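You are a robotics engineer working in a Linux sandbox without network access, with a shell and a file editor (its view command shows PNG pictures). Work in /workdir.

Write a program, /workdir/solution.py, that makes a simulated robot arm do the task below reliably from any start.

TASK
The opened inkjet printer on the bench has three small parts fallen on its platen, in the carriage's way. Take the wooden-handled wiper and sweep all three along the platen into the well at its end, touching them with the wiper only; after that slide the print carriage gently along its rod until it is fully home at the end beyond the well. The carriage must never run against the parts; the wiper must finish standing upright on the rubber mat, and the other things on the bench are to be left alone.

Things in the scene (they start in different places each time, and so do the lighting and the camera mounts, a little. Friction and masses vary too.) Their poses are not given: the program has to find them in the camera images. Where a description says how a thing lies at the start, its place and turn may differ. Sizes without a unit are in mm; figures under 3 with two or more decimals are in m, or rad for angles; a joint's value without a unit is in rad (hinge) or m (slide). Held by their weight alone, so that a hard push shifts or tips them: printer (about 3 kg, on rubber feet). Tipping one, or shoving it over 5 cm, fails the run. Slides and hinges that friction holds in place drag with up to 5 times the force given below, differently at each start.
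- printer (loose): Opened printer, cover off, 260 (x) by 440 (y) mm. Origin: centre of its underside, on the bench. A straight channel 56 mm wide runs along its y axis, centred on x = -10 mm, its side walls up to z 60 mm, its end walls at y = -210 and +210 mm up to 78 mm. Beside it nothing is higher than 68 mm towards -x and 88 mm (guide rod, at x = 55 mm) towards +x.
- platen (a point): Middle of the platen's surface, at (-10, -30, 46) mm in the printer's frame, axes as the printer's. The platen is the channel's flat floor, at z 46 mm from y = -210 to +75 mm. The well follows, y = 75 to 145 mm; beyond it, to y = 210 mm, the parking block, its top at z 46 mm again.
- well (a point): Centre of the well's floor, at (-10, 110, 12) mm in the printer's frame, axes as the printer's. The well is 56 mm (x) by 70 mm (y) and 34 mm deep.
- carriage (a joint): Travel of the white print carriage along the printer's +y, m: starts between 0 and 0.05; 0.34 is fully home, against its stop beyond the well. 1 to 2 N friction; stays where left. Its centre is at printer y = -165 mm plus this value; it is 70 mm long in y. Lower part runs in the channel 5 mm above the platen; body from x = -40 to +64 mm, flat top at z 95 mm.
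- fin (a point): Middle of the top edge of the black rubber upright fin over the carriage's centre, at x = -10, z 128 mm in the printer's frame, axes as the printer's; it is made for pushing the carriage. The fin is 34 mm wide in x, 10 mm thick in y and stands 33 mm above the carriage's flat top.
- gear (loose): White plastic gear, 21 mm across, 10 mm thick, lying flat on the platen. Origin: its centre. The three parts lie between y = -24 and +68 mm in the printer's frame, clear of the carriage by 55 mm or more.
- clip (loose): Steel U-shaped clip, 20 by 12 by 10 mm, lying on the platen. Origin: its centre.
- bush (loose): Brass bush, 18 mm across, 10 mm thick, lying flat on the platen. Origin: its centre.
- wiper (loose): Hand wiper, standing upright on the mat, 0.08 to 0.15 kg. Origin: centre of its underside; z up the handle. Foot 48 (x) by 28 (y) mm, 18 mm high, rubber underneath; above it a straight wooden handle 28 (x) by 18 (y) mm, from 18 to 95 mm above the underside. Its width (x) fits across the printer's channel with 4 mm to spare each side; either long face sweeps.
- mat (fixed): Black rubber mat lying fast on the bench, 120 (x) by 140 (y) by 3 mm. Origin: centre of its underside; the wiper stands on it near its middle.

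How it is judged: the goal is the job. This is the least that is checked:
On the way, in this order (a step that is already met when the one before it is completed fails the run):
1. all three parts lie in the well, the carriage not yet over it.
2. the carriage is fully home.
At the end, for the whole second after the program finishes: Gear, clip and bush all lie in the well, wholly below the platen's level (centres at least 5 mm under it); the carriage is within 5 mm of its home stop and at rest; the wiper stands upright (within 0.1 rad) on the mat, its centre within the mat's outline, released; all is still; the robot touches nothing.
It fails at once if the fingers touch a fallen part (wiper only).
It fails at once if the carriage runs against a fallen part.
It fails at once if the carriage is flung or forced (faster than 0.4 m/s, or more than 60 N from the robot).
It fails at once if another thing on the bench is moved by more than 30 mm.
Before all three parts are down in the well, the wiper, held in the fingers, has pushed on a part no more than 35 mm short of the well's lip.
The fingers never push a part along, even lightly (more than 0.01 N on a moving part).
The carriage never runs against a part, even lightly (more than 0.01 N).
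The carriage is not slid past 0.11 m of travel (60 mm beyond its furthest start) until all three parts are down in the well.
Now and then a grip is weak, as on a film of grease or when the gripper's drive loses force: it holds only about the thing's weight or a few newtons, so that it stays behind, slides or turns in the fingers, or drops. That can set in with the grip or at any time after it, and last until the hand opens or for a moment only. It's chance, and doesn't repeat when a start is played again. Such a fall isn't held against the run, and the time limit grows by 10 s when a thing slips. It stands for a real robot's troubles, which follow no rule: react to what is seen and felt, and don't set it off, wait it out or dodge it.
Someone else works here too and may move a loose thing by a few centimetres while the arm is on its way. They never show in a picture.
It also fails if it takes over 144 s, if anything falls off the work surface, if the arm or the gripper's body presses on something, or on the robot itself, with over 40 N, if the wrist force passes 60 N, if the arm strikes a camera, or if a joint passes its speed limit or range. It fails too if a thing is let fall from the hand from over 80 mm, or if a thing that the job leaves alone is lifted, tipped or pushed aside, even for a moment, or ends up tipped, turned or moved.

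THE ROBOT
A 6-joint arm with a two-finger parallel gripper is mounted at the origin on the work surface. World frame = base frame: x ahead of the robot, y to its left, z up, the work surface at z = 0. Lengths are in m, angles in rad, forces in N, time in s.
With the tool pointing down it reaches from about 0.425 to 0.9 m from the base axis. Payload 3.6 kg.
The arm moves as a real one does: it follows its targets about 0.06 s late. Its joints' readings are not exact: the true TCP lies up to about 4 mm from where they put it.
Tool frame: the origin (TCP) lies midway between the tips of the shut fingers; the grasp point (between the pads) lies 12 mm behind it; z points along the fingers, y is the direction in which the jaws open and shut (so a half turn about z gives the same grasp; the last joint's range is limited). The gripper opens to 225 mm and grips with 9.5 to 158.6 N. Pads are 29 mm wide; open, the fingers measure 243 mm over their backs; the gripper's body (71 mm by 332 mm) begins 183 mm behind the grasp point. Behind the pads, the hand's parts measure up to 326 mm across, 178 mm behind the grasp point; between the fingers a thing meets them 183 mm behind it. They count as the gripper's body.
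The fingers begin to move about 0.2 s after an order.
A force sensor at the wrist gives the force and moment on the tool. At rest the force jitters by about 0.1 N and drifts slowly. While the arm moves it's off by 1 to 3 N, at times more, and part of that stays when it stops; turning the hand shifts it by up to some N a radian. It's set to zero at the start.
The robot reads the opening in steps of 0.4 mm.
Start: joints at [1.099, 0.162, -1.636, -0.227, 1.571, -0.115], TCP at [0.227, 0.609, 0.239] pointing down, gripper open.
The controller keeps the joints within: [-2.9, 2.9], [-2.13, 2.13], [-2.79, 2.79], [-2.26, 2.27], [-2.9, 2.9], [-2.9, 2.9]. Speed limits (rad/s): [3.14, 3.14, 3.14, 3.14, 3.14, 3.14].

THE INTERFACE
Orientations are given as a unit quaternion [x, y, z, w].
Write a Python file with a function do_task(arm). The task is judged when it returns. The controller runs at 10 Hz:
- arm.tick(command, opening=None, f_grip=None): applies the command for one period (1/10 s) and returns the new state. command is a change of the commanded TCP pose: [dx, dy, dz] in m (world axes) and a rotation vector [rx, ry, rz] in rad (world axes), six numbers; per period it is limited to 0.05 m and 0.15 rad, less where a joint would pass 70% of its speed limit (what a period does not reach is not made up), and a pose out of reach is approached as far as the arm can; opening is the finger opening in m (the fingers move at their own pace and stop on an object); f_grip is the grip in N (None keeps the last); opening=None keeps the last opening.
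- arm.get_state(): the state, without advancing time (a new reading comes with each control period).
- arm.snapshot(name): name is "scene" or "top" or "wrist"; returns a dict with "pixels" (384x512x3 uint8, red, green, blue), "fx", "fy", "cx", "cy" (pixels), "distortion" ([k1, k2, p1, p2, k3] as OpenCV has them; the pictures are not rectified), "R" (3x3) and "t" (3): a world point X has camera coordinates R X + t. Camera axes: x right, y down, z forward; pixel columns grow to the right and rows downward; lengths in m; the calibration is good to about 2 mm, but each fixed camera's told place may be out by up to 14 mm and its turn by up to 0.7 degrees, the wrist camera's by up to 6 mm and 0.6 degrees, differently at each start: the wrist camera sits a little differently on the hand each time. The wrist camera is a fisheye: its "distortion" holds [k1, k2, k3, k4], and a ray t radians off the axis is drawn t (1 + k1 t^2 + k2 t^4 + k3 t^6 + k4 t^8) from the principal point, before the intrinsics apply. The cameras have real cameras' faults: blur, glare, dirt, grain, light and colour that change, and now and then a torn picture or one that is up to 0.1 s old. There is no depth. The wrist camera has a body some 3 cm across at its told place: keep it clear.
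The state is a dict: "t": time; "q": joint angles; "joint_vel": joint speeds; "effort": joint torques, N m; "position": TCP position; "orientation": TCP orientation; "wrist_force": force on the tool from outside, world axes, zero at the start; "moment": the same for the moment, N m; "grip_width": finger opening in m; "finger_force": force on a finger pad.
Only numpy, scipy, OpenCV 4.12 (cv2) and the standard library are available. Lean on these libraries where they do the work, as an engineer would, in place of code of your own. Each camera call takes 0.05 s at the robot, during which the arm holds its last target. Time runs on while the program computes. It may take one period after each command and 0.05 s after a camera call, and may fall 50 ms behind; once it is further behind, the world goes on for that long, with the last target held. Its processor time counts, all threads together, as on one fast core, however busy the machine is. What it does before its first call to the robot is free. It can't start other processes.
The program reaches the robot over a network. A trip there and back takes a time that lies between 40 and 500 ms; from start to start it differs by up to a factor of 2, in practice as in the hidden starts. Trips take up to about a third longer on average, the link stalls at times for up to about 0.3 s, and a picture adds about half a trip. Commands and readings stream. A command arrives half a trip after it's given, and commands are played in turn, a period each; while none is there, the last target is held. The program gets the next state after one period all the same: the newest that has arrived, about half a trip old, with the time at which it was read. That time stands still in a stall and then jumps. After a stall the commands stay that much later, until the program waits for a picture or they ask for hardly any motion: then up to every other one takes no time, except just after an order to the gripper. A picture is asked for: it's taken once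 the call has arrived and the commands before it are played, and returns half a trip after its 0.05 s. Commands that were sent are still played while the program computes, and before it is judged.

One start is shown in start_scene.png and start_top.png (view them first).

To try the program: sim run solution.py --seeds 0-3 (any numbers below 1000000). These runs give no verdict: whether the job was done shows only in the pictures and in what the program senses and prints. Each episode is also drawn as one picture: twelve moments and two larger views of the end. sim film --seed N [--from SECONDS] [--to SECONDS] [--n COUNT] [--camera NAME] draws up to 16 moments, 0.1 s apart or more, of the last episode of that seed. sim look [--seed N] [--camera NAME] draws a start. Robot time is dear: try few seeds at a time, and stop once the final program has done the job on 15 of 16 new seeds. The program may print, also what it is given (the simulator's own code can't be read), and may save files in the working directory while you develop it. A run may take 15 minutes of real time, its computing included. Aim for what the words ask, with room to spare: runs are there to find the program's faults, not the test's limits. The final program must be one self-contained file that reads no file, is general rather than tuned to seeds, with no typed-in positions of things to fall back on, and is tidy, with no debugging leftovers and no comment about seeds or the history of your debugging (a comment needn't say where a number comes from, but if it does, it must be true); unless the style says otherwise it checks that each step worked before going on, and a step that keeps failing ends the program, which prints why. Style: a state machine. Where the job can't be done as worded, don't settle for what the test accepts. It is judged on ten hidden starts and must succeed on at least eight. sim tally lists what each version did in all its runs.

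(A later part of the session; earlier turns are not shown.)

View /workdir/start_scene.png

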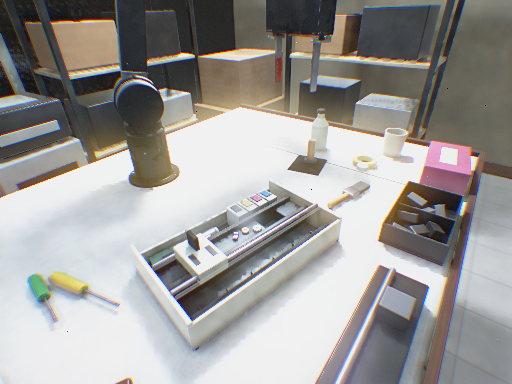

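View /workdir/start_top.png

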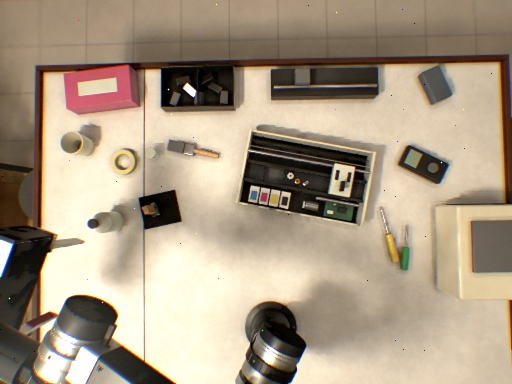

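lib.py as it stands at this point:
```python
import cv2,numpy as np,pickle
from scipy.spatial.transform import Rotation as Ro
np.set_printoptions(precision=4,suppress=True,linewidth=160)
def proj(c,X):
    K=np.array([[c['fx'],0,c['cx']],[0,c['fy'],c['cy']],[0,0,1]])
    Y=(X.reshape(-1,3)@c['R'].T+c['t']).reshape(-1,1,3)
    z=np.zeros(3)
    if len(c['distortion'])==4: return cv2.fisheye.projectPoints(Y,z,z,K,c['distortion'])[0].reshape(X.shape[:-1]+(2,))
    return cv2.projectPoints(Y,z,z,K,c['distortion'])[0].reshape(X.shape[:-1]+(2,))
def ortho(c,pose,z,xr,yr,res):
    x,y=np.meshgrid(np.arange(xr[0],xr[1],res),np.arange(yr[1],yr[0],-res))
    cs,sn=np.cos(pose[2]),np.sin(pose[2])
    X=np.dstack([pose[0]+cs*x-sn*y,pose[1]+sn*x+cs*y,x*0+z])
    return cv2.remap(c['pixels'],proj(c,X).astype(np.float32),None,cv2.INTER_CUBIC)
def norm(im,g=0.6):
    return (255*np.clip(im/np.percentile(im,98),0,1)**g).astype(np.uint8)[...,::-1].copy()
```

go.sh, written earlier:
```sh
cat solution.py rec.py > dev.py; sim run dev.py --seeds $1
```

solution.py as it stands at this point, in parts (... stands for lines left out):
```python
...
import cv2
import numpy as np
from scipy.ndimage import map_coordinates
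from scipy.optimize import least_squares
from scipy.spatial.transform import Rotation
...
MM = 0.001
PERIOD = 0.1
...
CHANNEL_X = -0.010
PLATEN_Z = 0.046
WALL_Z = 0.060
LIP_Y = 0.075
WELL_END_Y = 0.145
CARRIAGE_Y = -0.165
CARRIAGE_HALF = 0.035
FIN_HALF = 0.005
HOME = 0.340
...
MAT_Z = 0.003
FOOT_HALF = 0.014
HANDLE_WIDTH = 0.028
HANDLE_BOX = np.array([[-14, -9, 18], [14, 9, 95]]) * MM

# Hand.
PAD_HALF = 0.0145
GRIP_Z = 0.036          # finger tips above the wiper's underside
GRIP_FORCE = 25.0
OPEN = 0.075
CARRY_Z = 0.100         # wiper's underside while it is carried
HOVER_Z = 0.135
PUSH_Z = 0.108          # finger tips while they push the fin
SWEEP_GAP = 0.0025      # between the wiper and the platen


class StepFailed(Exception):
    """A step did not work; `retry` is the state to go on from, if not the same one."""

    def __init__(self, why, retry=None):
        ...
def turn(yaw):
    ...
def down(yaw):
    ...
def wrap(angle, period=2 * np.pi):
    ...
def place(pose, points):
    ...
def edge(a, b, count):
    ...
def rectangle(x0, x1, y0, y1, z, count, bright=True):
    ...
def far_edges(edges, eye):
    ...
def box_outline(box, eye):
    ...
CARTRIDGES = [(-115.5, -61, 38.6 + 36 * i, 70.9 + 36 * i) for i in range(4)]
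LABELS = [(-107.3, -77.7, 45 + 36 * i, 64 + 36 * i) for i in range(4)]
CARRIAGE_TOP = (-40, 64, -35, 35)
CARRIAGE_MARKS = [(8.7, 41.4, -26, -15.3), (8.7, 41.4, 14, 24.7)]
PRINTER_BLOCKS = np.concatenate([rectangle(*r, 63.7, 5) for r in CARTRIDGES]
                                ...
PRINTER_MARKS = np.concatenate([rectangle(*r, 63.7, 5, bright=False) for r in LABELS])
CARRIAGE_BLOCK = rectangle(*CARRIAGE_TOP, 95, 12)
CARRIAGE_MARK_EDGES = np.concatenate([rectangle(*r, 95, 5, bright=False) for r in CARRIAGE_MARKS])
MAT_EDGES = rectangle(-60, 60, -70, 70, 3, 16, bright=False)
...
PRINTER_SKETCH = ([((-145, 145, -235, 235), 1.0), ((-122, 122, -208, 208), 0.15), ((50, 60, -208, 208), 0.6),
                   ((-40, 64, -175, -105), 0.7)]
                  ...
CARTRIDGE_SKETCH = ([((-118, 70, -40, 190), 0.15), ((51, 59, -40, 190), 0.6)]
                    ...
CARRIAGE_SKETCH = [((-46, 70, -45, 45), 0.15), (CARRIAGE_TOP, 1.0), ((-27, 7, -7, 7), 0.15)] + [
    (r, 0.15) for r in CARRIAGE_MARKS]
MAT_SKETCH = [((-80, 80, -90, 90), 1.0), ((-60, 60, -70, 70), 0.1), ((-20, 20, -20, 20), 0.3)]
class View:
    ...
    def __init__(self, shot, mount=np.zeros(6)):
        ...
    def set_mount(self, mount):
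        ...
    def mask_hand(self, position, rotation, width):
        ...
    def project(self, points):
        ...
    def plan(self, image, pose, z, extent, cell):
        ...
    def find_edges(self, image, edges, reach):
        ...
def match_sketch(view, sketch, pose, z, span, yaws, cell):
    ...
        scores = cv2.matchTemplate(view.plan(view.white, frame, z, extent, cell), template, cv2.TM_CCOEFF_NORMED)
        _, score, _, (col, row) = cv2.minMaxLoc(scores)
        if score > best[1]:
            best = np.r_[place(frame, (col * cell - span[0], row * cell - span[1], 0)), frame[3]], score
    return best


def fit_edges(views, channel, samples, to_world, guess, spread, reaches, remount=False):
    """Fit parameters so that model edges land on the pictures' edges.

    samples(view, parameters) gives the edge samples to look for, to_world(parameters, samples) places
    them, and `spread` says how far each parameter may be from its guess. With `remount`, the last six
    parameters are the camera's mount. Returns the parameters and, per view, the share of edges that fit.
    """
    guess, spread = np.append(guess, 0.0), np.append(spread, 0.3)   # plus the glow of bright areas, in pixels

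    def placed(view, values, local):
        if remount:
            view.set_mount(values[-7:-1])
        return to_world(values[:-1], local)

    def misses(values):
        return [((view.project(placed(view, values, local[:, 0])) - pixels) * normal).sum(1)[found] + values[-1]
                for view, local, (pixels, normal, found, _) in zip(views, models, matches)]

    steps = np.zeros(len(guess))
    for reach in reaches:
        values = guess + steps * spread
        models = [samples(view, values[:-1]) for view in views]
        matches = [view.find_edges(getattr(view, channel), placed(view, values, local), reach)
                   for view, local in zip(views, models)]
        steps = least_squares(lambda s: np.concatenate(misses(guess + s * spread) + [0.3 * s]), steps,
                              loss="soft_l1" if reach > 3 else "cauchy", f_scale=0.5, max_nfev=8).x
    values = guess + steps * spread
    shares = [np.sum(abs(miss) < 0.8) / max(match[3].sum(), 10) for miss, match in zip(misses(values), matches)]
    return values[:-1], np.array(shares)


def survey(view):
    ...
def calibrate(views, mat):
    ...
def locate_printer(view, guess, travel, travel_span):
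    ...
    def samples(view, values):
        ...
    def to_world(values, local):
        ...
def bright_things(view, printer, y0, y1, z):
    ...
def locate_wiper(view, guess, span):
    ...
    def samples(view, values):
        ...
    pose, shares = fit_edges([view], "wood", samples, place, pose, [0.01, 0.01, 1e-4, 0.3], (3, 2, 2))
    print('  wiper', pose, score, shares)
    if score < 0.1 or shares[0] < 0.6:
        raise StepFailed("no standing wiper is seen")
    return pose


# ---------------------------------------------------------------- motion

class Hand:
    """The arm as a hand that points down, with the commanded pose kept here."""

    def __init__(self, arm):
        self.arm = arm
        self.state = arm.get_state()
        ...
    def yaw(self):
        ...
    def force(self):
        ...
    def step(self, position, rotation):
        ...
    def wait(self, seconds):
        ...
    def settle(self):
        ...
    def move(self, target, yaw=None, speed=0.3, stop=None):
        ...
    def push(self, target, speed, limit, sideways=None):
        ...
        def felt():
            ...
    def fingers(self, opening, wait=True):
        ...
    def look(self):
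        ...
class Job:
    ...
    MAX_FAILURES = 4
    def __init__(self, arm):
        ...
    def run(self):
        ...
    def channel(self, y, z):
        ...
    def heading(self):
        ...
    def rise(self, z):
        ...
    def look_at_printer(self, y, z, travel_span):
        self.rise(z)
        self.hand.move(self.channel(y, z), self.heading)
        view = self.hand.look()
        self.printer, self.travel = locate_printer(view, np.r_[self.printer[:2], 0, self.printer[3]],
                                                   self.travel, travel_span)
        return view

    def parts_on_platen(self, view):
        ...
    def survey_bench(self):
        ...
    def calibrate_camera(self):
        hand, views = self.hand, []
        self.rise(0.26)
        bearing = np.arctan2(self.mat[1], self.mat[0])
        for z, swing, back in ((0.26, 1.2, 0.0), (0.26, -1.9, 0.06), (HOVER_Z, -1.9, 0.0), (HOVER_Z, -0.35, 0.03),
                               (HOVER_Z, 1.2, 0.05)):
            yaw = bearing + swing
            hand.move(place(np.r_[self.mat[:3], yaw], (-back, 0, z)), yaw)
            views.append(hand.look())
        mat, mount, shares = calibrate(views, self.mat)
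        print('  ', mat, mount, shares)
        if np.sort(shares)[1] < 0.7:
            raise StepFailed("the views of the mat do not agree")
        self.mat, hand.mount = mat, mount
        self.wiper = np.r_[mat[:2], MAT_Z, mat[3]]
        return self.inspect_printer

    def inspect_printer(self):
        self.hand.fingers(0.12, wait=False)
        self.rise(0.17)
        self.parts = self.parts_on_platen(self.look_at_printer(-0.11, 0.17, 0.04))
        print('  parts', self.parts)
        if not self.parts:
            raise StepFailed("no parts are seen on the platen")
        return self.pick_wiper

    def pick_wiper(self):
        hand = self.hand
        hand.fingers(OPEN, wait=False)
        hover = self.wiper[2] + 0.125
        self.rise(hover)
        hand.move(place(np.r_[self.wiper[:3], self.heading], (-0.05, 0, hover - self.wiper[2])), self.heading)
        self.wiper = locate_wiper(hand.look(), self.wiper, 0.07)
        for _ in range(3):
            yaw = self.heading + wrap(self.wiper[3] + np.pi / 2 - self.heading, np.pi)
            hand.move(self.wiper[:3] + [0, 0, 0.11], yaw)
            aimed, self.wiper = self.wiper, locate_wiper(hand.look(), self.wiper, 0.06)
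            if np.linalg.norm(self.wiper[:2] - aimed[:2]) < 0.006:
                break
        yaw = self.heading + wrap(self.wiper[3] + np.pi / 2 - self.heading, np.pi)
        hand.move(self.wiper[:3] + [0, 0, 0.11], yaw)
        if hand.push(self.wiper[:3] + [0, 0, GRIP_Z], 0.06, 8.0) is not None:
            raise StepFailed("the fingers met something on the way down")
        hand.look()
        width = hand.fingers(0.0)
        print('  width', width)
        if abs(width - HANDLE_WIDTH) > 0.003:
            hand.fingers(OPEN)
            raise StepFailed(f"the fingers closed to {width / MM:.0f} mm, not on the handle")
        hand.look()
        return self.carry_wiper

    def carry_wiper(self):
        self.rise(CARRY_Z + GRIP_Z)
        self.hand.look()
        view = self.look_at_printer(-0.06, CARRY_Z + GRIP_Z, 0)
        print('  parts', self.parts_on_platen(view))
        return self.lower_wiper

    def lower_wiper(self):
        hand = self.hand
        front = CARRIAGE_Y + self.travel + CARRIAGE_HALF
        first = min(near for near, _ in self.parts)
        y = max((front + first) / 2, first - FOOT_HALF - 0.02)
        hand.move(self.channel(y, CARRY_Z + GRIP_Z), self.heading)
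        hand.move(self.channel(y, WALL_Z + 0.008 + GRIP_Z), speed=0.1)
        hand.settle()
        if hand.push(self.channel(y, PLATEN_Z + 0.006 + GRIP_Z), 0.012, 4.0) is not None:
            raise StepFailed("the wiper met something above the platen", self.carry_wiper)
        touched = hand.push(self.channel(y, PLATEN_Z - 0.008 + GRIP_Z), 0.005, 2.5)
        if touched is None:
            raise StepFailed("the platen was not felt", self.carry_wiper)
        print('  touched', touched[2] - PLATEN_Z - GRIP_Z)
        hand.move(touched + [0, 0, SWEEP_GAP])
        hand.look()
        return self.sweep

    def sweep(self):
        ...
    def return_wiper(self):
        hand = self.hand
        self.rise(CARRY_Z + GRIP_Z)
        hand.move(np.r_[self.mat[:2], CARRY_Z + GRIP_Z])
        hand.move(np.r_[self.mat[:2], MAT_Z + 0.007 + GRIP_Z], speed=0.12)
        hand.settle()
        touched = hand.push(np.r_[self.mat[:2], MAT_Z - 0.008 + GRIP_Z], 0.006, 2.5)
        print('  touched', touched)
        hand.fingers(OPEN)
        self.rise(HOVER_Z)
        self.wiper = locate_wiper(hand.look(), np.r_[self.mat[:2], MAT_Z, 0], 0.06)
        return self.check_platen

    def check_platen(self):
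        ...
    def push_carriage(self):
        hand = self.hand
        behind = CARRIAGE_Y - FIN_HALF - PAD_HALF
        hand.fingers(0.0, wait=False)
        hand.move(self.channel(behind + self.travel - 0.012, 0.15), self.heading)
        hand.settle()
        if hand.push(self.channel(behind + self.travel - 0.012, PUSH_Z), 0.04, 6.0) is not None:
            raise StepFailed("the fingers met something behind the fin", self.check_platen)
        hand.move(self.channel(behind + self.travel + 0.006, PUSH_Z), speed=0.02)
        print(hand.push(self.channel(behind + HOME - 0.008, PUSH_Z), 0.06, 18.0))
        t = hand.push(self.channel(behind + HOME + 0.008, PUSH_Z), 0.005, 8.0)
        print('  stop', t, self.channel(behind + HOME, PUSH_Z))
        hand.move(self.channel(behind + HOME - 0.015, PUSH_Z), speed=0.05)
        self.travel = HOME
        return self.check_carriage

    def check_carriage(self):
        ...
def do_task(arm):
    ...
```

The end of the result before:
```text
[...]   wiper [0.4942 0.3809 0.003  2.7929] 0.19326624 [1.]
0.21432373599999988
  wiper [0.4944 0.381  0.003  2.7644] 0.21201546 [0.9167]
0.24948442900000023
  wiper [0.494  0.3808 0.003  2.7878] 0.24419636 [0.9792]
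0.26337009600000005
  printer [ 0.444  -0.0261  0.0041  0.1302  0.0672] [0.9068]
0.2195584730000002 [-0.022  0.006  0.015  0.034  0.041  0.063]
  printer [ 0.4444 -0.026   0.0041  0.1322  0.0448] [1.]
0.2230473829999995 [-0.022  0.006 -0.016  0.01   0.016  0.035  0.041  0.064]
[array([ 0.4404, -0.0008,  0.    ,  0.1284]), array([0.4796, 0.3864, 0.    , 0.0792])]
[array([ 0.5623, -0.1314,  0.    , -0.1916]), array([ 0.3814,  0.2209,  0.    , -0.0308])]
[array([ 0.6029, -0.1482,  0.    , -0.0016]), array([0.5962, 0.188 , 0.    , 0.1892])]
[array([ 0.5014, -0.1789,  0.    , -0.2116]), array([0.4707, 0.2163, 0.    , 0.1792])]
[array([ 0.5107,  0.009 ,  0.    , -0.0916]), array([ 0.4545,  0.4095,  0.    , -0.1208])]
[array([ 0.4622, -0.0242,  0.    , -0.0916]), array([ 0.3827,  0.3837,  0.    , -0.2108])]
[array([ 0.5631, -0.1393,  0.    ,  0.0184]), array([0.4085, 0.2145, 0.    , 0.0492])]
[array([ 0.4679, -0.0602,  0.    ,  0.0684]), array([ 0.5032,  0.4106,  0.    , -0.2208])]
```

```bash
cd /workdir; bash go.sh 0-1
```

```text
seed 0: ran (89.7 s, 1.23 s of it while the program computed)
  peaks (forces smoothed over 0.04 s; joint_speed as a share of its limit): {'wrist_N': 58.12, 'joint_speed': 0.4}
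  printed:
    0.0 survey_bench
       [ 0.4904 -0.1916  0.      0.1084] [0.5323 0.3251 0.     0.1392]
    0.0 calibrate_camera
       [0.5199 0.3222 0.     0.1546] [-0.0027 -0.0068  0.0036  0.0031  0.0038 -0.003 ] [1. 1. 1. 1. 1.]
    17.2 inspect_printer
      printer [ 0.482  -0.1961 -0.0001  0.1182  0.0442] [1.]
      parts [(np.float64(-0.016782406278229113), np.float64(0.003217593721770884)), (np.float64(0.011217593721770891), np.float64(0.03821759372177089)), (np.float64(0.047217593721770895), np.float64(0.0642175937217709))]
    21.9 pick_wiper
      wiper [0.538  0.3127 0.003  0.0977] 0.28978541 [1.]
      wiper [0.5386 0.3129 0.003  0.0385] 0.3034229 [1.]
      width 0.027965999999999998
    34.9 carry_wiper
      printer [ 0.4825 -0.196  -0.0004  0.1197  0.0442] [1.]
      parts [(np.float64(-0.023772869116316056), np.float64(0.004227130883683941)), (np.float64(0.011227130883683947), np.float64(0.038227130883683944)), (np.float64(0.04622713088368395), np.float64(0.06422713088368395))]
    41.0 lower_wiper
      touched 8.01320817016768e-05
    48.5 sweep
    sweep: the sweep jammed
    49.8 carry_wiper
      printer [ 0.4825 -0.1964  0.0006  0.1174  0.0442] [1.]
      parts [(np.float64(-0.013755785941608902), np.float64(0.038244214058391096)), (np.float64(0.0462442140583911), np.float64(0.0642442140583911))]
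    53.5 lower_wiper
      touched -0.00021335534255097904
    60.9 sweep
    sweep: the sweep jammed
    62.1 carry_wiper
      printer [ 0.4824 -0.1961 -0.0004  0.1192  0.0442] [1.]
      parts [(np.float64(-0.06376692339975057), np.float64(-0.055766923399750576)), (np.float64(-0.06276692339975057), np.float64(-0.055766923399750576)), (np.float64(-0.014766923399750574), np.float64(0.011233076600249428)), (np.float64(0.011233076600249428), np.float64(0.038233076600249424)), (np.float64(0.04623307660024943), np.float64(0.06423307660024943))]
    66.0 lower_wiper
      touched -0.0008135031672588874
    73.5 sweep
    sweep: the sweep jammed
    74.9 carry_wiper
      printer [ 0.4825 -0.1965  0.0005  0.1171  0.0443] [1.]
      parts [(np.float64(-0.01274925566121788), np.float64(0.03825074433878212)), (np.float64(0.047250744338782125), np.float64(0.06425074433878213))]
    78.6 lower_wiper
      touched -0.0014211283834925162
    86.7 sweep
    sweep: the sweep jammed
    Giving up: sweep keeps failing.
    d/r_d2b09.pk
seed 1: stopped at 53.46 s: the force at the wrist passed 60 N (53.46 s, 1.11 s of it while the program computed)
  peaks (forces smoothed over 0.04 s; joint_speed as a share of its limit): {'wrist_N': 60.03, 'joint_speed': 0.4}
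  printed:
    0.0 survey_bench
       [ 0.4404 -0.0008  0.      0.1284] [0.4796 0.3864 0.     0.0792]
    0.0 calibrate_camera
       [0.4892 0.3665 0.     0.0813] [-0.003  -0.0031  0.0088 -0.0028  0.0029 -0.0015] [1. 1. 1. 1. 1.]
    15.9 inspect_printer
      printer [ 0.4474 -0.0222  0.0019  0.1423  0.0446] [0.9867]
      parts [(np.float64(-0.023422407912731896), np.float64(0.005577592087268102)), (np.float64(0.01557759208726811), np.float64(0.0345775920872681)), (np.float64(0.040577592087268105), np.float64(0.06357759208726811))]
    20.1 pick_wiper
      wiper [0.4958 0.3825 0.003  2.7452] 0.24700315 [1.]
      wiper [0.497  0.3825 0.003  2.8057] 0.13212653 [0.8958]
      width 0.028319999999999998
    31.2 carry_wiper
      printer [ 0.4479 -0.0223  0.0016  0.1423  0.0446] [0.9888]
      parts [(np.float64(-0.02244147970564117), np.float64(0.00955852029435883)), (np.float64(0.014558520294358834), np.float64(0.034558520294358824)), (np.float64(0.017558520294358823), np.float64(0.03855852029435883)), (np.float64(0.04055852029435883), np.float64(0.06355852029435884))]
    36.6 lower_wiper
      touched -0.00023458300647039715
    43.6 sweep
    sweep: the sweep jammed
    44.5 carry_wiper
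      printer [ 0.4479 -0.0222  0.0016  0.1436  0.0445] [0.9888]
      parts [(np.float64(-0.0624568812858017), np.float64(-0.0554568812858017)), (np.float64(-0.0234568812858017), np.float64(0.011543118714198303)), (np.float64(0.011543118714198303), np.float64(0.0385431187141983)), (np.float64(0.014543118714198305), np.float64(0.034543118714198295)), (np.float64(0.0405431187141983), np.float64(0.06354311871419831))]
    47.6 lower_wiper
      touched -0.0006224527963240647
    d/r_6f757.pk
seed 0 drawn, picture: /workdir/pics/film_6_0.png
seed 1 drawn, picture: /workdir/pics/film_6_1.png
2 run
```

```bash
cd /workdir; cat > tr.py <<'E'
from lib import *; import sys
S,T=pickle.load(open(f'd/r_{sys.argv[1]}.pk','rb'));a,b=map(float,sys.argv[2:4]);k=int(sys.argv[4]) if len(sys.argv)>4 else 1
np.set_printoptions(precision=1)
for w,p,s in [x for x in T if a<=x[2]['t']<=b][::k]: print(f"{s['t']:.2f}",'.'.join(x[:6] for x in w if x not in('step',)),p*1000,s['position']*1000,s['wrist_force'],f"{s['grip_width']*1000:.1f} {s['finger_force']:.1f}")
E
cat > sh.py <<'E'
from lib import *; import sys
S,T=pickle.load(open(f'd/r_{sys.argv[1]}.pk','rb'))
W=[c for c in S if c['name']=='wrist'][int(sys.argv[2]):][:int(sys.argv[3]) if len(sys.argv)>3 else 8]
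I=[cv2.putText(cv2.resize(norm(c['pixels'],.8)[90:270,170:330],None,fx=3,fy=3,interpolation=cv2.INTER_CUBIC),f"{c['state']['t']:.1f} {c['who'][0]}",(5,20),0,.7,(0,0,255),2) for c in W]
I+=[I[0]*0]*(-len(I)%4)
cv2.imwrite('m.png',np.vstack([np.hstack(I[i:i+4]) for i in range(0,len(I),4)]))
E
python3 tr.py d2b09 43 51; python3 tr.py 6f757 39 45; python3 sh.py d2b09 6
```

View /workdir/m.png

```text
43.03 lower_.push.move [ 478.7 -247.7  100.6] [ 478.9 -247.4  104.6] [-2.   0.  -0.3] 28.0 25.0
43.10 lower_.push.move [ 478.7 -247.7   99.4] [ 478.9 -247.4  104.6] [-1.8 -0.2 -0.5] 28.0 25.0
43.18 lower_.push.move [ 478.7 -247.7   98.3] [ 478.9 -247.4  104.6] [-2.1  0.1 -0.6] 28.0 25.0
43.28 lower_.push.move [ 478.7 -247.7   97.1] [ 478.9 -247.4  104.6] [-2.  -0.  -0.6] 28.0 25.0
43.39 lower_.push.move [ 478.7 -247.7   96. ] [ 478.9 -247.4  104.6] [-2.1 -0.2 -0.7] 28.0 25.0
43.49 lower_.push.move [ 478.7 -247.7   94.9] [ 478.9 -247.4  103.8] [-1.8 -0.  -0.3] 28.0 25.0
43.62 lower_.push.move [ 478.7 -247.7   93.7] [ 478.9 -247.4  102.2] [-2.1  0.2 -0.4] 28.0 25.0
43.74 lower_.push.move [ 478.7 -247.7   92.6] [ 478.8 -247.4  100.8] [-2.2  0.  -0.4] 28.0 25.0
43.84 lower_.push.move [ 478.7 -247.7   91.4] [ 478.8 -247.4   99.6] [-2.3 -0.  -0.3] 28.0 25.0
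43.88 lower_.push.move [ 478.7 -247.7   90.3] [ 478.8 -247.4   99.3] [-1.8 -0.3 -0.4] 28.0 25.0
44.02 lower_.push.move [ 478.7 -247.7   89.1] [ 478.8 -247.4   97.6] [-2.2 -0.3 -0.3] 28.0 25.0
44.16 lower_.push.move [ 478.7 -247.7   88. ] [ 478.8 -247.4   96. ] [-2.1  0.2 -0.4] 28.0 25.0
44.26 lower_.push.wait [ 478.7 -247.7   88. ] [ 478.8 -247.4   94.9] [-1.8  0.  -0.7] 28.0 25.0
44.35 lower_.push.wait [ 478.7 -247.7   88. ] [ 478.8 -247.4   93.8] [-2.5 -0.  -0.8] 28.0 25.0
44.45 lower_.push.wait [ 478.7 -247.7   88. ] [ 478.8 -247.4   92.7] [-2.3  0.5 -0.8] 28.0 25.0
44.53 lower_.push.wait [ 478.7 -247.7   88. ] [ 478.8 -247.3   91.9] [-1.9  0.3 -0.7] 28.0 25.0
44.63 lower_.push.wait [ 478.7 -247.7   88. ] [ 478.8 -247.4   91.2] [-1.8 -0.5 -0.4] 28.0 25.0
44.73 lower_.push.wait [ 478.7 -247.7   88. ] [ 478.8 -247.4   90.1] [-2.2 -0.  -0.9] 28.0 25.0
44.83 lower_.push.wait [ 478.7 -247.7   88. ] [ 478.8 -247.4   88.9] [-2.  -0.1 -0.6] 28.0 25.0
44.96 lower_.push.wait [ 478.7 -247.7   88. ] [ 478.8 -247.3   88.4] [-2.1 -0.1 -0.3] 28.0 25.0
45.06 lower_.push.move [ 478.7 -247.7   87.5] [ 478.8 -247.3   88.4] [-2.3 -0.  -0.3] 28.0 25.0
45.12 lower_.push.move [ 478.7 -247.7   87. ] [ 478.8 -247.3   88.4] [-1.9  0.1 -0.5] 28.0 25.0
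45.22 lower_.push.move [ 478.7 -247.7   86.5] [ 478.8 -247.3   88.4] [-2.   0.2 -0.5] 28.0 25.0
45.30 lower_.push.move [ 478.7 -247.7   86. ] [ 478.8 -247.3   88.4] [-2.  -0.2 -0.7] 28.0 25.0
45.38 lower_.push.move [ 478.7 -247.7   85.5] [ 478.8 -247.3   88.4] [-1.9 -0.  -0.4] 28.0 25.0
45.48 lower_.push.move [ 478.7 -247.7   85. ] [ 478.8 -247.3   88.4] [-2.1 -0.  -0.4] 28.0 25.0
45.56 lower_.push.move [ 478.7 -247.7   84.5] [ 478.8 -247.3   88.4] [-2.  -0.1 -0.5] 28.0 25.0
45.68 lower_.push.move [ 478.7 -247.7   84. ] [ 479.2 -247.7   88.5] [-2.3 -0.2 -0.2] 28.0 25.0
45.77 lower_.push.move [ 478.7 -247.7   83.5] [ 479.  -247.5   87.9] [-2.4  0.3 -0.7] 28.0 25.0
45.87 lower_.push.move [ 478.7 -247.7   83. ] [ 478.8 -247.4   87.1] [-2.   0.  -0.7] 28.0 25.0
46.06 lower_.push.move [ 478.7 -247.7   82.5] [ 478.8 -247.4   86.1] [-2.  -0.  -0.3] 28.0 25.0
46.14 lower_.push.move [ 478.7 -247.7   82. ] [ 478.8 -247.4   85.7] [-2.1  0.3 -0.5] 28.0 25.0
46.24 lower_.push.move [ 478.7 -247.7   81.5] [ 478.8 -247.4   85.2] [-2.  -0.2 -0.4] 28.0 25.0
46.30 lower_.push.move [ 478.7 -247.7   81. ] [ 478.8 -247.4   84.9] [-2.  -0.1 -0.7] 28.0 25.0
46.40 lower_.push.move [ 478.7 -247.7   80.5] [ 478.8 -247.4   84.4] [-2.   0.3 -0.5] 28.0 25.0
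46.55 lower_.push.move [ 478.7 -247.7   80. ] [ 478.8 -247.4   83.7] [-1.9  0.2 -0.3] 28.0 25.0
46.65 lower_.push.move [ 478.7 -247.7   79.5] [ 478.8 -247.4   83.2] [-2.1  0.  -0.1] 28.0 25.0
46.71 lower_.push.move [ 478.7 -247.7   79. ] [ 478.8 -247.4   82.9] [-2.2  0.3 -0.1] 28.0 25.0
46.81 lower_.push.move [ 478.7 -247.7   78.5] [ 478.8 -247.4   82.4] [-2.2  0.1 -0.3] 28.0 25.0
46.97 lower_.push.move [ 478.7 -247.7   78. ] [ 479.  -247.6   82.1] [-13.5   6.   19.6] 28.0 25.0
47.07 lower_.push.move [ 478.7 -247.7   82.1] [ 479.4 -247.8   82.1] [-11.9   6.2  20.7] 28.0 25.0
47.13 lower_.move [ 478.7 -247.7   84.6] [ 479.6 -248.    82. ] [-15.2   8.   27.4] 28.0 25.0
47.23 lower_.look.wait [ 478.7 -247.7   84.6] [ 479.9 -248.2   82. ] [-19.5   9.2  34.7] 28.0 25.0
47.33 lower_.look.wait [ 478.7 -247.7   84.6] [ 480.1 -248.4   81.9] [-20.1   8.   37.5] 28.0 25.0
47.43 lower_.look.wait [ 478.7 -247.7   84.6] [ 480.4 -248.7   81.8] [-25.3   7.4  44. ] 28.0 25.1
47.54 lower_.look.wait [ 478.7 -247.7   84.6] [ 480.6 -248.9   81.7] [-27.1   7.   47.1] 28.0 25.1
47.64 lower_.look.wait [ 478.7 -247.7   84.6] [ 480.5 -248.8   81.6] [-20.7   3.2  45.3] 28.0 25.1
48.63 sweep.push.move [ 478.3 -244.3   84.6] [ 478.7 -247.3   81.8] [ 4.3 -4.4 12.1] 28.0 25.0
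48.73 sweep.push.move [ 477.8 -240.9   84.6] [ 478.7 -247.3   81.8] [ 4.2 -4.3 12.3] 28.0 25.0
48.83 sweep.push.move [ 477.4 -237.5   84.6] [ 478.7 -247.3   81.8] [ 4.2 -4.4 12.4] 28.0 25.0
48.94 sweep.push.move [ 477.  -234.1   84.6] [ 478.7 -247.3   81.8] [ 4.2 -4.4 12.1] 28.0 25.0
49.04 sweep.push.move [ 476.6 -230.7   84.6] [ 478.7 -247.3   81.8] [ 4.3 -4.4 12.3] 28.0 25.0
49.09 sweep.push.move [ 476.2 -227.2   84.6] [ 478.7 -247.3   81.8] [ 4.2 -4.3 12.2] 28.0 25.0
49.12 sweep.push.move [ 475.8 -223.8   84.6] [ 478.7 -247.2   81.8] [ 0.9 -5.7  9.8] 28.0 25.0
49.22 sweep.push.move [ 475.4 -220.4   84.6] [ 479.  -244.8   82.3] [-1.1 -0.3 -0.4] 28.0 25.0
49.44 sweep.push.move [ 475.7 -223.2   84.6] [ 477.9 -236.8   84.1] [-1.9 -0.4  0. ] 28.0 25.0
49.48 sweep.push.move [ 476.4 -228.6   84.6] [ 477.7 -235.3   84.3] [-1.9 -0.2 -0.2] 28.0 25.0
49.57 sweep.push.move [ 477.4 -236.8   84.6] [ 477.3 -232.3   84.7] [-2.2 -0.1 -0.1] 28.0 25.0
49.67 sweep.push.move [ 478.  -242.2   84.6] [ 476.8 -228.8   85. ] [-1.9 -0.2 -0.4] 28.0 25.0
49.82 sweep.push.move [ 478.3 -244.9   84.6] [ 476.  -223.6   85.1] [-1.9 -0.2 -0.3] 28.0 25.0
49.89 carry_.rise.move [ 478.3 -244.9   88.9] [ 475.6 -221.    85.1] [-2.5  2.4 -0.3] 28.0 25.0
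49.99 carry_.rise.move [ 478.3 -244.9   97.4] [ 475.7 -220.4   85. ] [-1.3  0.3 -0.4] 28.0 25.0
50.11 carry_.rise.move [ 478.3 -244.9  110.3] [ 474.9 -223.9   84.7] [-2.5  2.6 -0.9] 28.0 25.0
50.21 carry_.rise.move [ 478.3 -244.9  123.1] [ 476.3 -232.2   85. ] [-2.1 -0.7 -0.2] 28.0 25.0
50.28 carry_.rise.move [ 478.3 -244.9  131.7] [ 477.4 -237.8   85.3] [-1.2 -1.2 -0.6] 28.0 25.0
50.38 carry_.rise.move [ 478.3 -244.9  136. ] [ 478.  -241.9   85.2] [-1.6 -0.3 -0.6] 28.0 25.0
50.48 carry_.look.wait [ 478.3 -244.9  136. ] [ 478.  -243.6   85.8] [-1.9 -0.4 -0.3] 28.0 25.0
50.62 carry_.look.wait [ 478.3 -244.9  136. ] [ 477.1 -243.2   93.5] [-2.9  0.7 -2.7] 28.0 25.0
50.68 carry_.look.wait [ 478.3 -244.9  136. ] [ 477.4 -243.4  101.6] [-2.2  1.5 -0.9] 28.0 25.0
50.73 carry_.look.wait [ 478.3 -244.9  136. ] [ 477.6 -243.6  108.3] [-1.8  0.7  0.4] 28.0 25.0
50.88 carry_.look.wait [ 478.3 -244.9  136. ] [ 478.1 -243.9  125.8] [-2.8  0.4 -0.2] 28.0 25.0
39.25 lower_.push.move [445.7 -77.6  91.4] [445.9 -77.1  97.8] [ 1.   1.3 -1.5] 28.3 25.0
39.34 lower_.push.move [445.7 -77.6  90.3] [445.9 -77.1  97.6] [ 1.   1.3 -1. ] 28.3 25.0
39.44 lower_.push.move [445.7 -77.6  89.1] [446.2 -77.2  97.5] [ 1.3  1.5 -0.4] 28.3 25.0
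39.53 lower_.push.move [445.7 -77.6  88. ] [446.  -77.2  96.3] [ 0.8  1.1 -0.9] 28.3 25.0
39.62 lower_.push.wait [445.7 -77.6  88. ] [445.9 -77.1  95.2] [ 1.2  0.9 -1. ] 28.3 25.0
39.72 lower_.push.wait [445.7 -77.6  88. ] [445.9 -77.1  94.1] [ 0.9  1.4 -0.9] 28.3 25.0
39.84 lower_.push.wait [445.7 -77.6  88. ] [445.9 -77.1  92.7] [ 0.8  1.4 -1. ] 28.3 25.0
39.85 lower_.push.wait [445.7 -77.6  88. ] [445.9 -77.1  92.6] [ 0.7  1.3 -1.1] 28.3 25.0
40.05 lower_.push.wait [445.7 -77.6  88. ] [445.9 -77.1  90.3] [ 0.8  0.9 -0.9] 28.3 25.0
40.08 lower_.push.wait [445.7 -77.6  88. ] [445.9 -77.1  90. ] [ 0.7  1.  -1.1] 28.3 25.0
40.17 lower_.push.wait [445.7 -77.6  88. ] [445.9 -77.1  88.9] [ 0.8  1.5 -1. ] 28.3 25.0
40.29 lower_.push.wait [445.7 -77.6  88. ] [445.9 -77.1  88.4] [ 0.8  1.1 -0.9] 28.3 25.0
40.46 lower_.push.move [445.7 -77.6  87.5] [445.9 -77.1  88.4] [ 1.   1.  -0.9] 28.3 25.0
40.53 lower_.push.move [445.7 -77.6  87. ] [445.9 -77.1  88.4] [ 0.7  1.3 -0.8] 28.3 25.0
40.63 lower_.push.move [445.7 -77.6  86.5] [445.9 -77.1  88.4] [ 0.8  1.2 -0.9] 28.3 25.0
40.73 lower_.push.move [445.7 -77.6  86. ] [445.9 -77.1  88.4] [ 0.9  0.9 -0.9] 28.3 25.0
40.83 lower_.push.move [445.7 -77.6  85.5] [446.  -77.2  88.5] [ 1.2  1.6 -0.2] 28.3 25.0
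40.92 lower_.push.move [445.7 -77.6  85. ] [446.1 -77.2  88.1] [ 0.8  1.4 -0.6] 28.3 25.0
41.04 lower_.push.move [445.7 -77.6  84.5] [445.9 -77.1  87.3] [ 0.9  1.3 -0.8] 28.3 25.0
41.15 lower_.push.move [445.7 -77.6  84. ] [445.9 -77.1  86.7] [ 0.9  1.2 -0.7] 28.3 25.0
41.23 lower_.push.move [445.7 -77.6  83.5] [445.9 -77.1  86.3] [ 0.9  0.9 -1. ] 28.3 25.0
41.27 lower_.push.move [445.7 -77.6  83. ] [445.9 -77.1  86.1] [ 1.2  1.  -1.1] 28.3 25.0
41.38 lower_.push.move [445.7 -77.6  82.5] [445.9 -77.1  85.9] [ 0.8  1.3 -0.4] 28.3 25.0
41.46 lower_.push.move [445.7 -77.6  82. ] [445.9 -77.4  85.6] [ 0.9  0.9 -0.3] 28.3 25.0
41.59 lower_.push.move [445.7 -77.6  81.5] [445.8 -77.4  84.9] [ 0.8  1.1 -0.9] 28.3 25.0
41.76 lower_.push.move [445.7 -77.6  81. ] [445.8 -77.4  84.1] [ 0.8  1.  -0.8] 28.3 25.0
41.82 lower_.push.move [445.7 -77.6  80.5] [445.8 -77.4  83.8] [ 0.7  1.1 -0.7] 28.3 25.0
41.92 lower_.push.move [445.7 -77.6  80. ] [445.8 -77.4  83.3] [ 0.6  1.4 -0.8] 28.3 25.0
42.04 lower_.push.move [445.7 -77.6  79.5] [445.8 -77.4  82.6] [ 0.8  1.4 -0.7] 28.3 25.0
42.16 lower_.push.move [445.7 -77.6  79. ] [445.8 -77.4  82.1] [ 0.9  0.9 -1. ] 28.3 25.0
42.25 lower_.push.move [445.7 -77.6  78.5] [446.  -77.5  81.8] [-4.7  1.5  8.7] 28.3 25.0
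42.32 lower_.push.move [445.7 -77.6  81.8] [446.2 -77.7  81.7] [-10.3   2.9  18.4] 28.3 25.0
42.40 lower_.move [445.7 -77.6  84.3] [446.3 -77.9  81.7] [-17.5   3.9  29.4] 28.3 25.0
42.48 lower_.look.wait [445.7 -77.6  84.3] [446.5 -78.2  81.6] [-21.1   5.4  36.7] 28.0 25.1
42.62 lower_.look.wait [445.7 -77.6  84.3] [447.  -78.6  81.4] [-22.6   5.1  40.6] 28.0 25.0
42.72 lower_.look.wait [445.7 -77.6  84.3] [447.1 -78.9  81.2] [-24.6   5.2  44.9] 28.0 25.1
42.82 lower_.look.wait [445.7 -77.6  84.3] [447.1 -78.9  81.2] [-22.9   5.1  48.2] 28.0 25.1
42.95 lower_.look.wait [445.7 -77.6  84.3] [445.  -78.1  81.3] [ 5.9 -0.5  8.2] 28.0 25.0
43.68 sweep.push.move [445.2 -74.2  84.3] [444.6 -78.   81.3] [ 7.  -1.   8.7] 28.0 25.0
43.84 sweep.push.move [444.8 -70.8  84.3] [444.6 -78.   81.3] [ 6.9 -0.8  8.4] 28.0 25.0
43.95 sweep.push.move [444.3 -67.4  84.3] [444.6 -78.   81.3] [ 7.3 -1.2  8.5] 28.0 25.0
44.02 sweep.push.move [443.8 -64.   84.3] [444.6 -78.   81.3] [ 7.1 -0.9  8.6] 28.0 25.0
44.12 sweep.push.move [443.3 -60.6  84.3] [444.5 -76.7  81.4] [ 1.9 -3.2  5.4] 28.0 25.0
44.25 sweep.push.move [442.8 -57.2  84.3] [443.9 -73.8  81.5] [ 0.9  0.2 -1. ] 28.0 25.0
44.34 sweep.push.move [443.4 -61.3  84.3] [443.8 -70.8  82.5] [ 1.1  1.1 -1.2] 28.0 25.0
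44.44 sweep.push.move [444.6 -69.5  84.3] [444.5 -67.7  84.1] [ 1.4  0.7 -1. ] 28.0 25.0
44.54 sweep.push.move [445.2 -73.6  84.3] [445.3 -64.2  85.6] [ 0.9  1.2 -0.5] 28.0 25.0
44.59 carry_.rise.move [445.2 -73.6  88.6] [445.3 -62.4  85.9] [ 1.3  0.9 -0.2] 28.0 25.0
44.68 carry_.rise.move [445.2 -73.6  97.2] [444.3 -58.9  85.6] [ 0.6  1.  -1.7] 28.0 25.0
44.85 carry_.rise.move [445.2 -73.6 110.1] [443.5 -61.1  85.4] [ 2.1  2.  -1. ] 28.0 25.0
44.92 carry_.rise.move [445.2 -73.6 123.1] [442.3 -66.1  84.4] [ 0.6 -0.2 -1.7] 28.0 25.0
```

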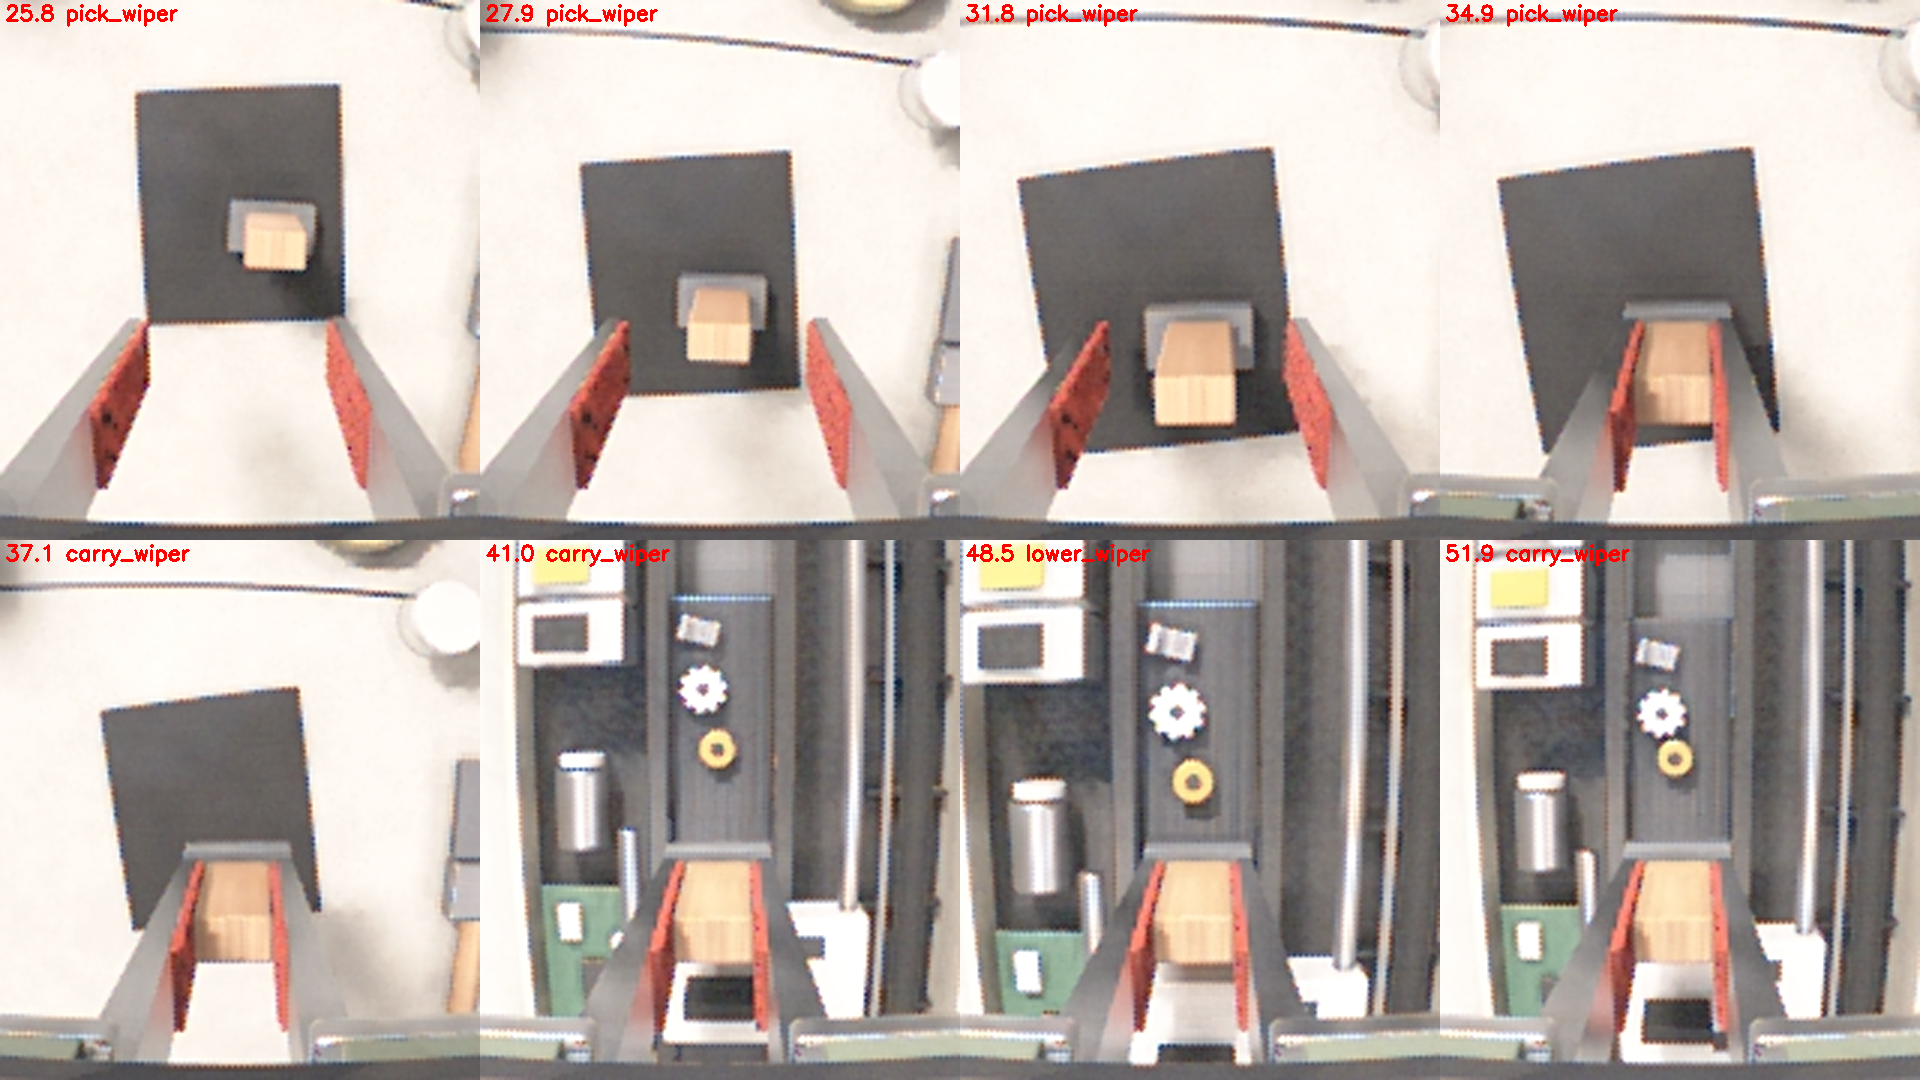

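```bash
cd /workdir; python3 - <<'E'
s=open('solution.py').read()
s=s.replace("GRIP_FORCE = 25.0","GRIP_FORCE = 15.0").replace("SWEEP_GAP = 0.0025 ","SWEEP_GAP = 0.0035 ").replace("OPEN = 0.075","OPEN = 0.085")
s=s.replace("(HOVER_Z, 1.2, 0.05)):","(HOVER_Z, 1.2, 0.02), (0.17, 1.2, 0.22)):")
s=s.replace('''# ---------------------------------------------------------------- motion
''','''def locate_in_hand(view, position, rotation, grip, spread):
    """How the wiper sits in the fingers: (shift along the pads, slide down, tilt), and whether it is seen."""
    ends = np.concatenate([edge((-11, -9, 95), (11, -9, 95), 10), edge((11, 9, 18), (-11, 9, 18), 10)])
    upright = rotation * down(np.pi / 2).inv()
    pivot = np.array([0, 0, GRIP_Z + 0.02])

    def to_world(values, local):
        shift, slide, tilt = values
        held = Rotation.from_rotvec((tilt, 0, 0)).apply((local + [0, shift, 0] - pivot).reshape(-1, 3))
        return (upright.apply(held + pivot - [0, 0, GRIP_Z + slide]) + position).reshape(local.shape)

    view.free[:] = 1
    values, shares = fit_edges([view], "wood", lambda view, values: ends, to_world, grip, spread, (10, 4, 2), glow=1e-3)
    print('  in hand', values, shares)
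    return values, shares[0] > 0.6


# ---------------------------------------------------------------- motion
''')
s=s.replace("reaches, remount=False):","reaches, remount=False, glow=0.3):").replace("np.append(spread, 0.3)","np.append(spread, glow)")
s=s.replace("""        hand.look()
        width = hand.fingers(0.0)""","""        width = hand.fingers(0.0)""")
s=s.replace("""        hand.look()
        return self.carry_wiper
""","""        self.grip, seen = locate_in_hand(hand.look(), hand.position, hand.rotation, np.zeros(3), [0.02, 1e-5, 1e-4])
        return self.carry_wiper

    def check_grip(self, view):
        hand = self.hand
        locate_in_hand(view, hand.position, hand.rotation, self.grip, [1e-5, 0.03, 0.3])
        if hand.state["grip_width"] < 0.015:
            hand.arm.snapshot("scene")
            raise SystemError("lost")
""")
s=s.replace("""        self.hand.look()
        view = self.look_at_printer(-0.06, CARRY_Z + GRIP_Z, 0)
        print('  parts', self.parts_on_platen(view))
""","""        self.check_grip(self.hand.look())
        view = self.look_at_printer(-0.055, CARRY_Z + GRIP_Z, 0)
        self.check_grip(view)
""")
a=s.index("        hand.settle()\n        if hand.push(self.channel(y, PLATEN_Z + 0.006");b=s.index("        return self.sweep")
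s=s[:a]+"""        hand.settle()
        if hand.push(self.channel(y, PLATEN_Z + SWEEP_GAP + GRIP_Z), 0.012, 4.0) is not None:
            raise StepFailed("the wiper met something above the platen", self.carry_wiper)
        self.check_grip(hand.look())
"""+s[b:]
s=s.replace("""        hand.look()
        return self.return_wiper""","""        view = hand.look()
        locate_printer(view, np.r_[self.printer[:2], 0, self.printer[3]], self.travel, 0)
        self.check_grip(view)
        return self.return_wiper""")
a=s.index("        hand.move(np.r_[self.mat[:2], MAT_Z + 0.007");b=s.index("        hand.fingers(OPEN)\n        self.rise(HOVER_Z)")
s=s[:a]+"""        hand.move(np.r_[self.mat[:2], MAT_Z + 0.03 + GRIP_Z], speed=0.15)
        self.check_grip(hand.look())
        hand.move(np.r_[self.mat[:2], MAT_Z + 0.006 + GRIP_Z], speed=0.06)
        hand.push(np.r_[self.mat[:2], MAT_Z + 0.0005 + GRIP_Z], 0.008, 3.0)
"""+s[b:]
s=s.replace("HOME + 0.008, PUSH_Z), 0.005, 8.0)","HOME + 0.010, PUSH_Z), 0.002, 5.0)").replace("HOME - 0.008, PUSH_Z), 0.06","HOME - 0.005, PUSH_Z), 0.06")
s=s.replace("print('  parts', self.parts)","print('  parts', np.ravel(self.parts))")
open('solution.py','w').write(s)
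E
bash go.sh 1-3
```

```text
seed 1: ran (81.63 s, 1.57 s of it while the program computed)
  peaks (forces smoothed over 0.04 s; joint_speed as a share of its limit): {'wrist_N': 14.92, 'joint_speed': 0.39}
  printed:
    0.0 survey_bench
       [ 0.4404 -0.0008  0.      0.1284] [0.4796 0.3864 0.     0.0792]
    0.0 calibrate_camera
       [0.489  0.3664 0.     0.0711] [-0.0029 -0.0009 -0.0007 -0.0035  0.0028 -0.0015] [1. 1. 1. 1. 1. 1.]
    18.2 inspect_printer
      printer [ 0.4481 -0.0222  0.0017  0.133   0.0443] [0.9912]
      parts [-0.0237  0.0053  0.0153  0.0343  0.0193  0.0293  0.0323  0.0393  0.0413  0.0633]
    21.4 pick_wiper
      wiper [0.4963 0.3824 0.003  2.743 ] 0.24665253 [0.9792]
      wiper [0.4964 0.3828 0.003  2.763 ] 0.1413523 [0.9792]
      width 0.027965999999999998
      in hand [ 0.0008  0.     -0.    ] [1.]
    32.1 carry_wiper
      in hand [ 0.0008 -0.0004 -0.0086] [1.]
      printer [ 0.4483 -0.0222  0.0015  0.1333  0.0444] [0.9661]
      in hand [ 0.0008 -0.0155  0.0979] [0.95]
    37.5 lower_wiper
      in hand [ 0.0008  0.0011 -0.0046] [0.75]
    42.5 sweep
      printer [ 0.4492 -0.0219  0.001   0.1385  0.0444] [1.]
      in hand [ 0.0008  0.0012 -0.0026] [1.]
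    48.9 return_wiper
      in hand [0.0008 0.0003 0.0005] [1.]
      wiper [0.4884 0.3677 0.003  0.1076] 0.2072172 [0.8542]
    58.2 check_platen
      printer [ 0.448  -0.0222  0.0017  0.133   0.0446] [0.987]
      well [(np.float64(0.085), np.float64(0.125))]
    62.3 push_carriage
    None
      stop [0.4175 0.1305 0.108 ] [0.4174 0.1306 0.108 ]
    77.5 check_carriage
      printer [ 0.4482 -0.0218  0.0011  0.1355  0.3397] [0.9643]
    Done: the parts are in the well, the carriage is home and the wiper is on the mat.
    d/r_6f757.pk
seed 2: ran (77.59 s, 1.73 s of it while the program computed)
  peaks (forces smoothed over 0.04 s; joint_speed as a share of its limit): {'wrist_N': 10.3, 'joint_speed': 0.39}
  printed:
    0.0 survey_bench
       [ 0.5866 -0.1513  0.     -0.1516] [0.3921 0.1937 0.     0.0092]
    0.0 calibrate_camera
       [ 0.3789  0.1892 -0.      0.005 ] [0.0006 0.004  0.0087 0.0009 0.0049 0.0016] [1. 1. 1. 1. 1. 1.]
    18.0 inspect_printer
      printer [ 0.5723 -0.1566  0.0024 -0.1649  0.0341] [0.9622]
      parts [-0.0169  0.0041  0.0111  0.0381  0.0421  0.0661]
    21.0 pick_wiper
      wiper [0.395  0.2029 0.003  0.7162] 0.33672604 [1.]
      wiper [0.3949 0.2031 0.003  0.6859] 0.2883198 [0.9792]
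      width 0.027965999999999998
      in hand [-0.0006  0.     -0.    ] [1.]
    31.5 carry_wiper
      in hand [-0.0006  0.0032 -0.033 ] [0.85]
      printer [ 0.5725 -0.1567  0.0022 -0.1639  0.0341] [0.9464]
      in hand [-0.0006  0.002  -0.0223] [1.]
    36.7 lower_wiper
      in hand [-0.0006 -0.0004 -0.003 ] [1.]
    41.2 sweep
      printer [ 0.5733 -0.1572  0.0028 -0.1637  0.0341] [0.9244]
      in hand [-0.0006 -0.0006 -0.0053] [1.]
    47.3 return_wiper
      in hand [-0.0006 -0.0009 -0.003 ] [1.]
      wiper [0.3786 0.1889 0.003  2.9772] 0.3235209 [1.]
    56.5 check_platen
      printer [ 0.5721 -0.1565  0.0021 -0.1646  0.0337] [0.9651]
      well [(np.float64(0.078), np.float64(0.119))]
    60.5 push_carriage
    None
      stop [ 0.5876 -0.0021  0.108 ] [ 0.5877 -0.0014  0.108 ]
    73.4 check_carriage
      printer [ 0.5728 -0.1566  0.0021 -0.1627  0.3396] [0.988]
    Done: the parts are in the well, the carriage is home and the wiper is on the mat.
    d/r_7c1d9.pk
seed 3: ran (90.97 s, 1.77 s of it while the program computed)
  peaks (forces smoothed over 0.04 s; joint_speed as a share of its limit): {'wrist_N': 10.71, 'joint_speed': 0.39}
  printed:
    0.0 survey_bench
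       [ 0.5999 -0.1453  0.      0.0384] [0.5757 0.1912 0.     0.2292]
    0.0 calibrate_camera
       [0.5745 0.198  0.     0.235 ] [-0.0026 -0.0034  0.0012  0.0011  0.0009 -0.0035] [1. 1. 1. 1. 1. 1.]
    20.2 inspect_printer
      printer [ 0.5949 -0.1392  0.0025  0.029   0.033 ] [1.]
      parts [-0.018  0.001  0.013  0.03   0.016  0.032  0.032  0.04   0.04   0.068]
    23.3 pick_wiper
      wiper [0.569  0.1866 0.003  0.3735] 0.3582906 [0.9792]
      wiper [0.5701 0.187  0.003  0.4397] 0.33051768 [0.8958]
      width 0.028673999999999998
      in hand [-0.0003  0.     -0.    ] [0.75]
    34.5 carry_wiper
      in hand [-0.0003  0.0028 -0.0285] [0.8]
      printer [ 0.595  -0.1393  0.002   0.0291  0.033 ] [0.9702]
      in hand [-0.0003  0.0015 -0.0254] [1.]
    39.9 lower_wiper
      in hand [-0.0003  0.0005 -0.0212] [0.9]
    45.4 sweep
      printer [ 0.5959 -0.1391  0.0018  0.0339  0.033 ] [0.9836]
      in hand [-0.0003  0.0018 -0.0198] [1.]
    51.8 return_wiper
      in hand [-0.0003  0.0006 -0.0232] [1.]
      wiper [0.5745 0.1978 0.003  0.0426] 0.33559313 [1.]
    61.7 check_platen
      printer [ 0.5947 -0.1387  0.0016  0.0309  0.0323] [1.]
      well [(np.float64(0.08), np.float64(0.112)), (np.float64(0.11599999999999999), np.float64(0.14500000000000002))]
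    65.8 push_carriage
    None
      stop None [0.5799 0.0164 0.108 ]
    86.4 check_carriage
      printer [ 0.5943 -0.1312  0.0017  0.0294  0.3402] [0.9918]
    Done: the parts are in the well, the carriage is home and the wiper is on the mat.
    d/r_e357b.pk
seed 1 drawn, picture: /workdir/pics/film_9_1.png
seed 2 drawn, picture: /workdir/pics/film_9_2.png
seed 3 drawn, picture: /workdir/pics/film_9_3.png
3 run
```

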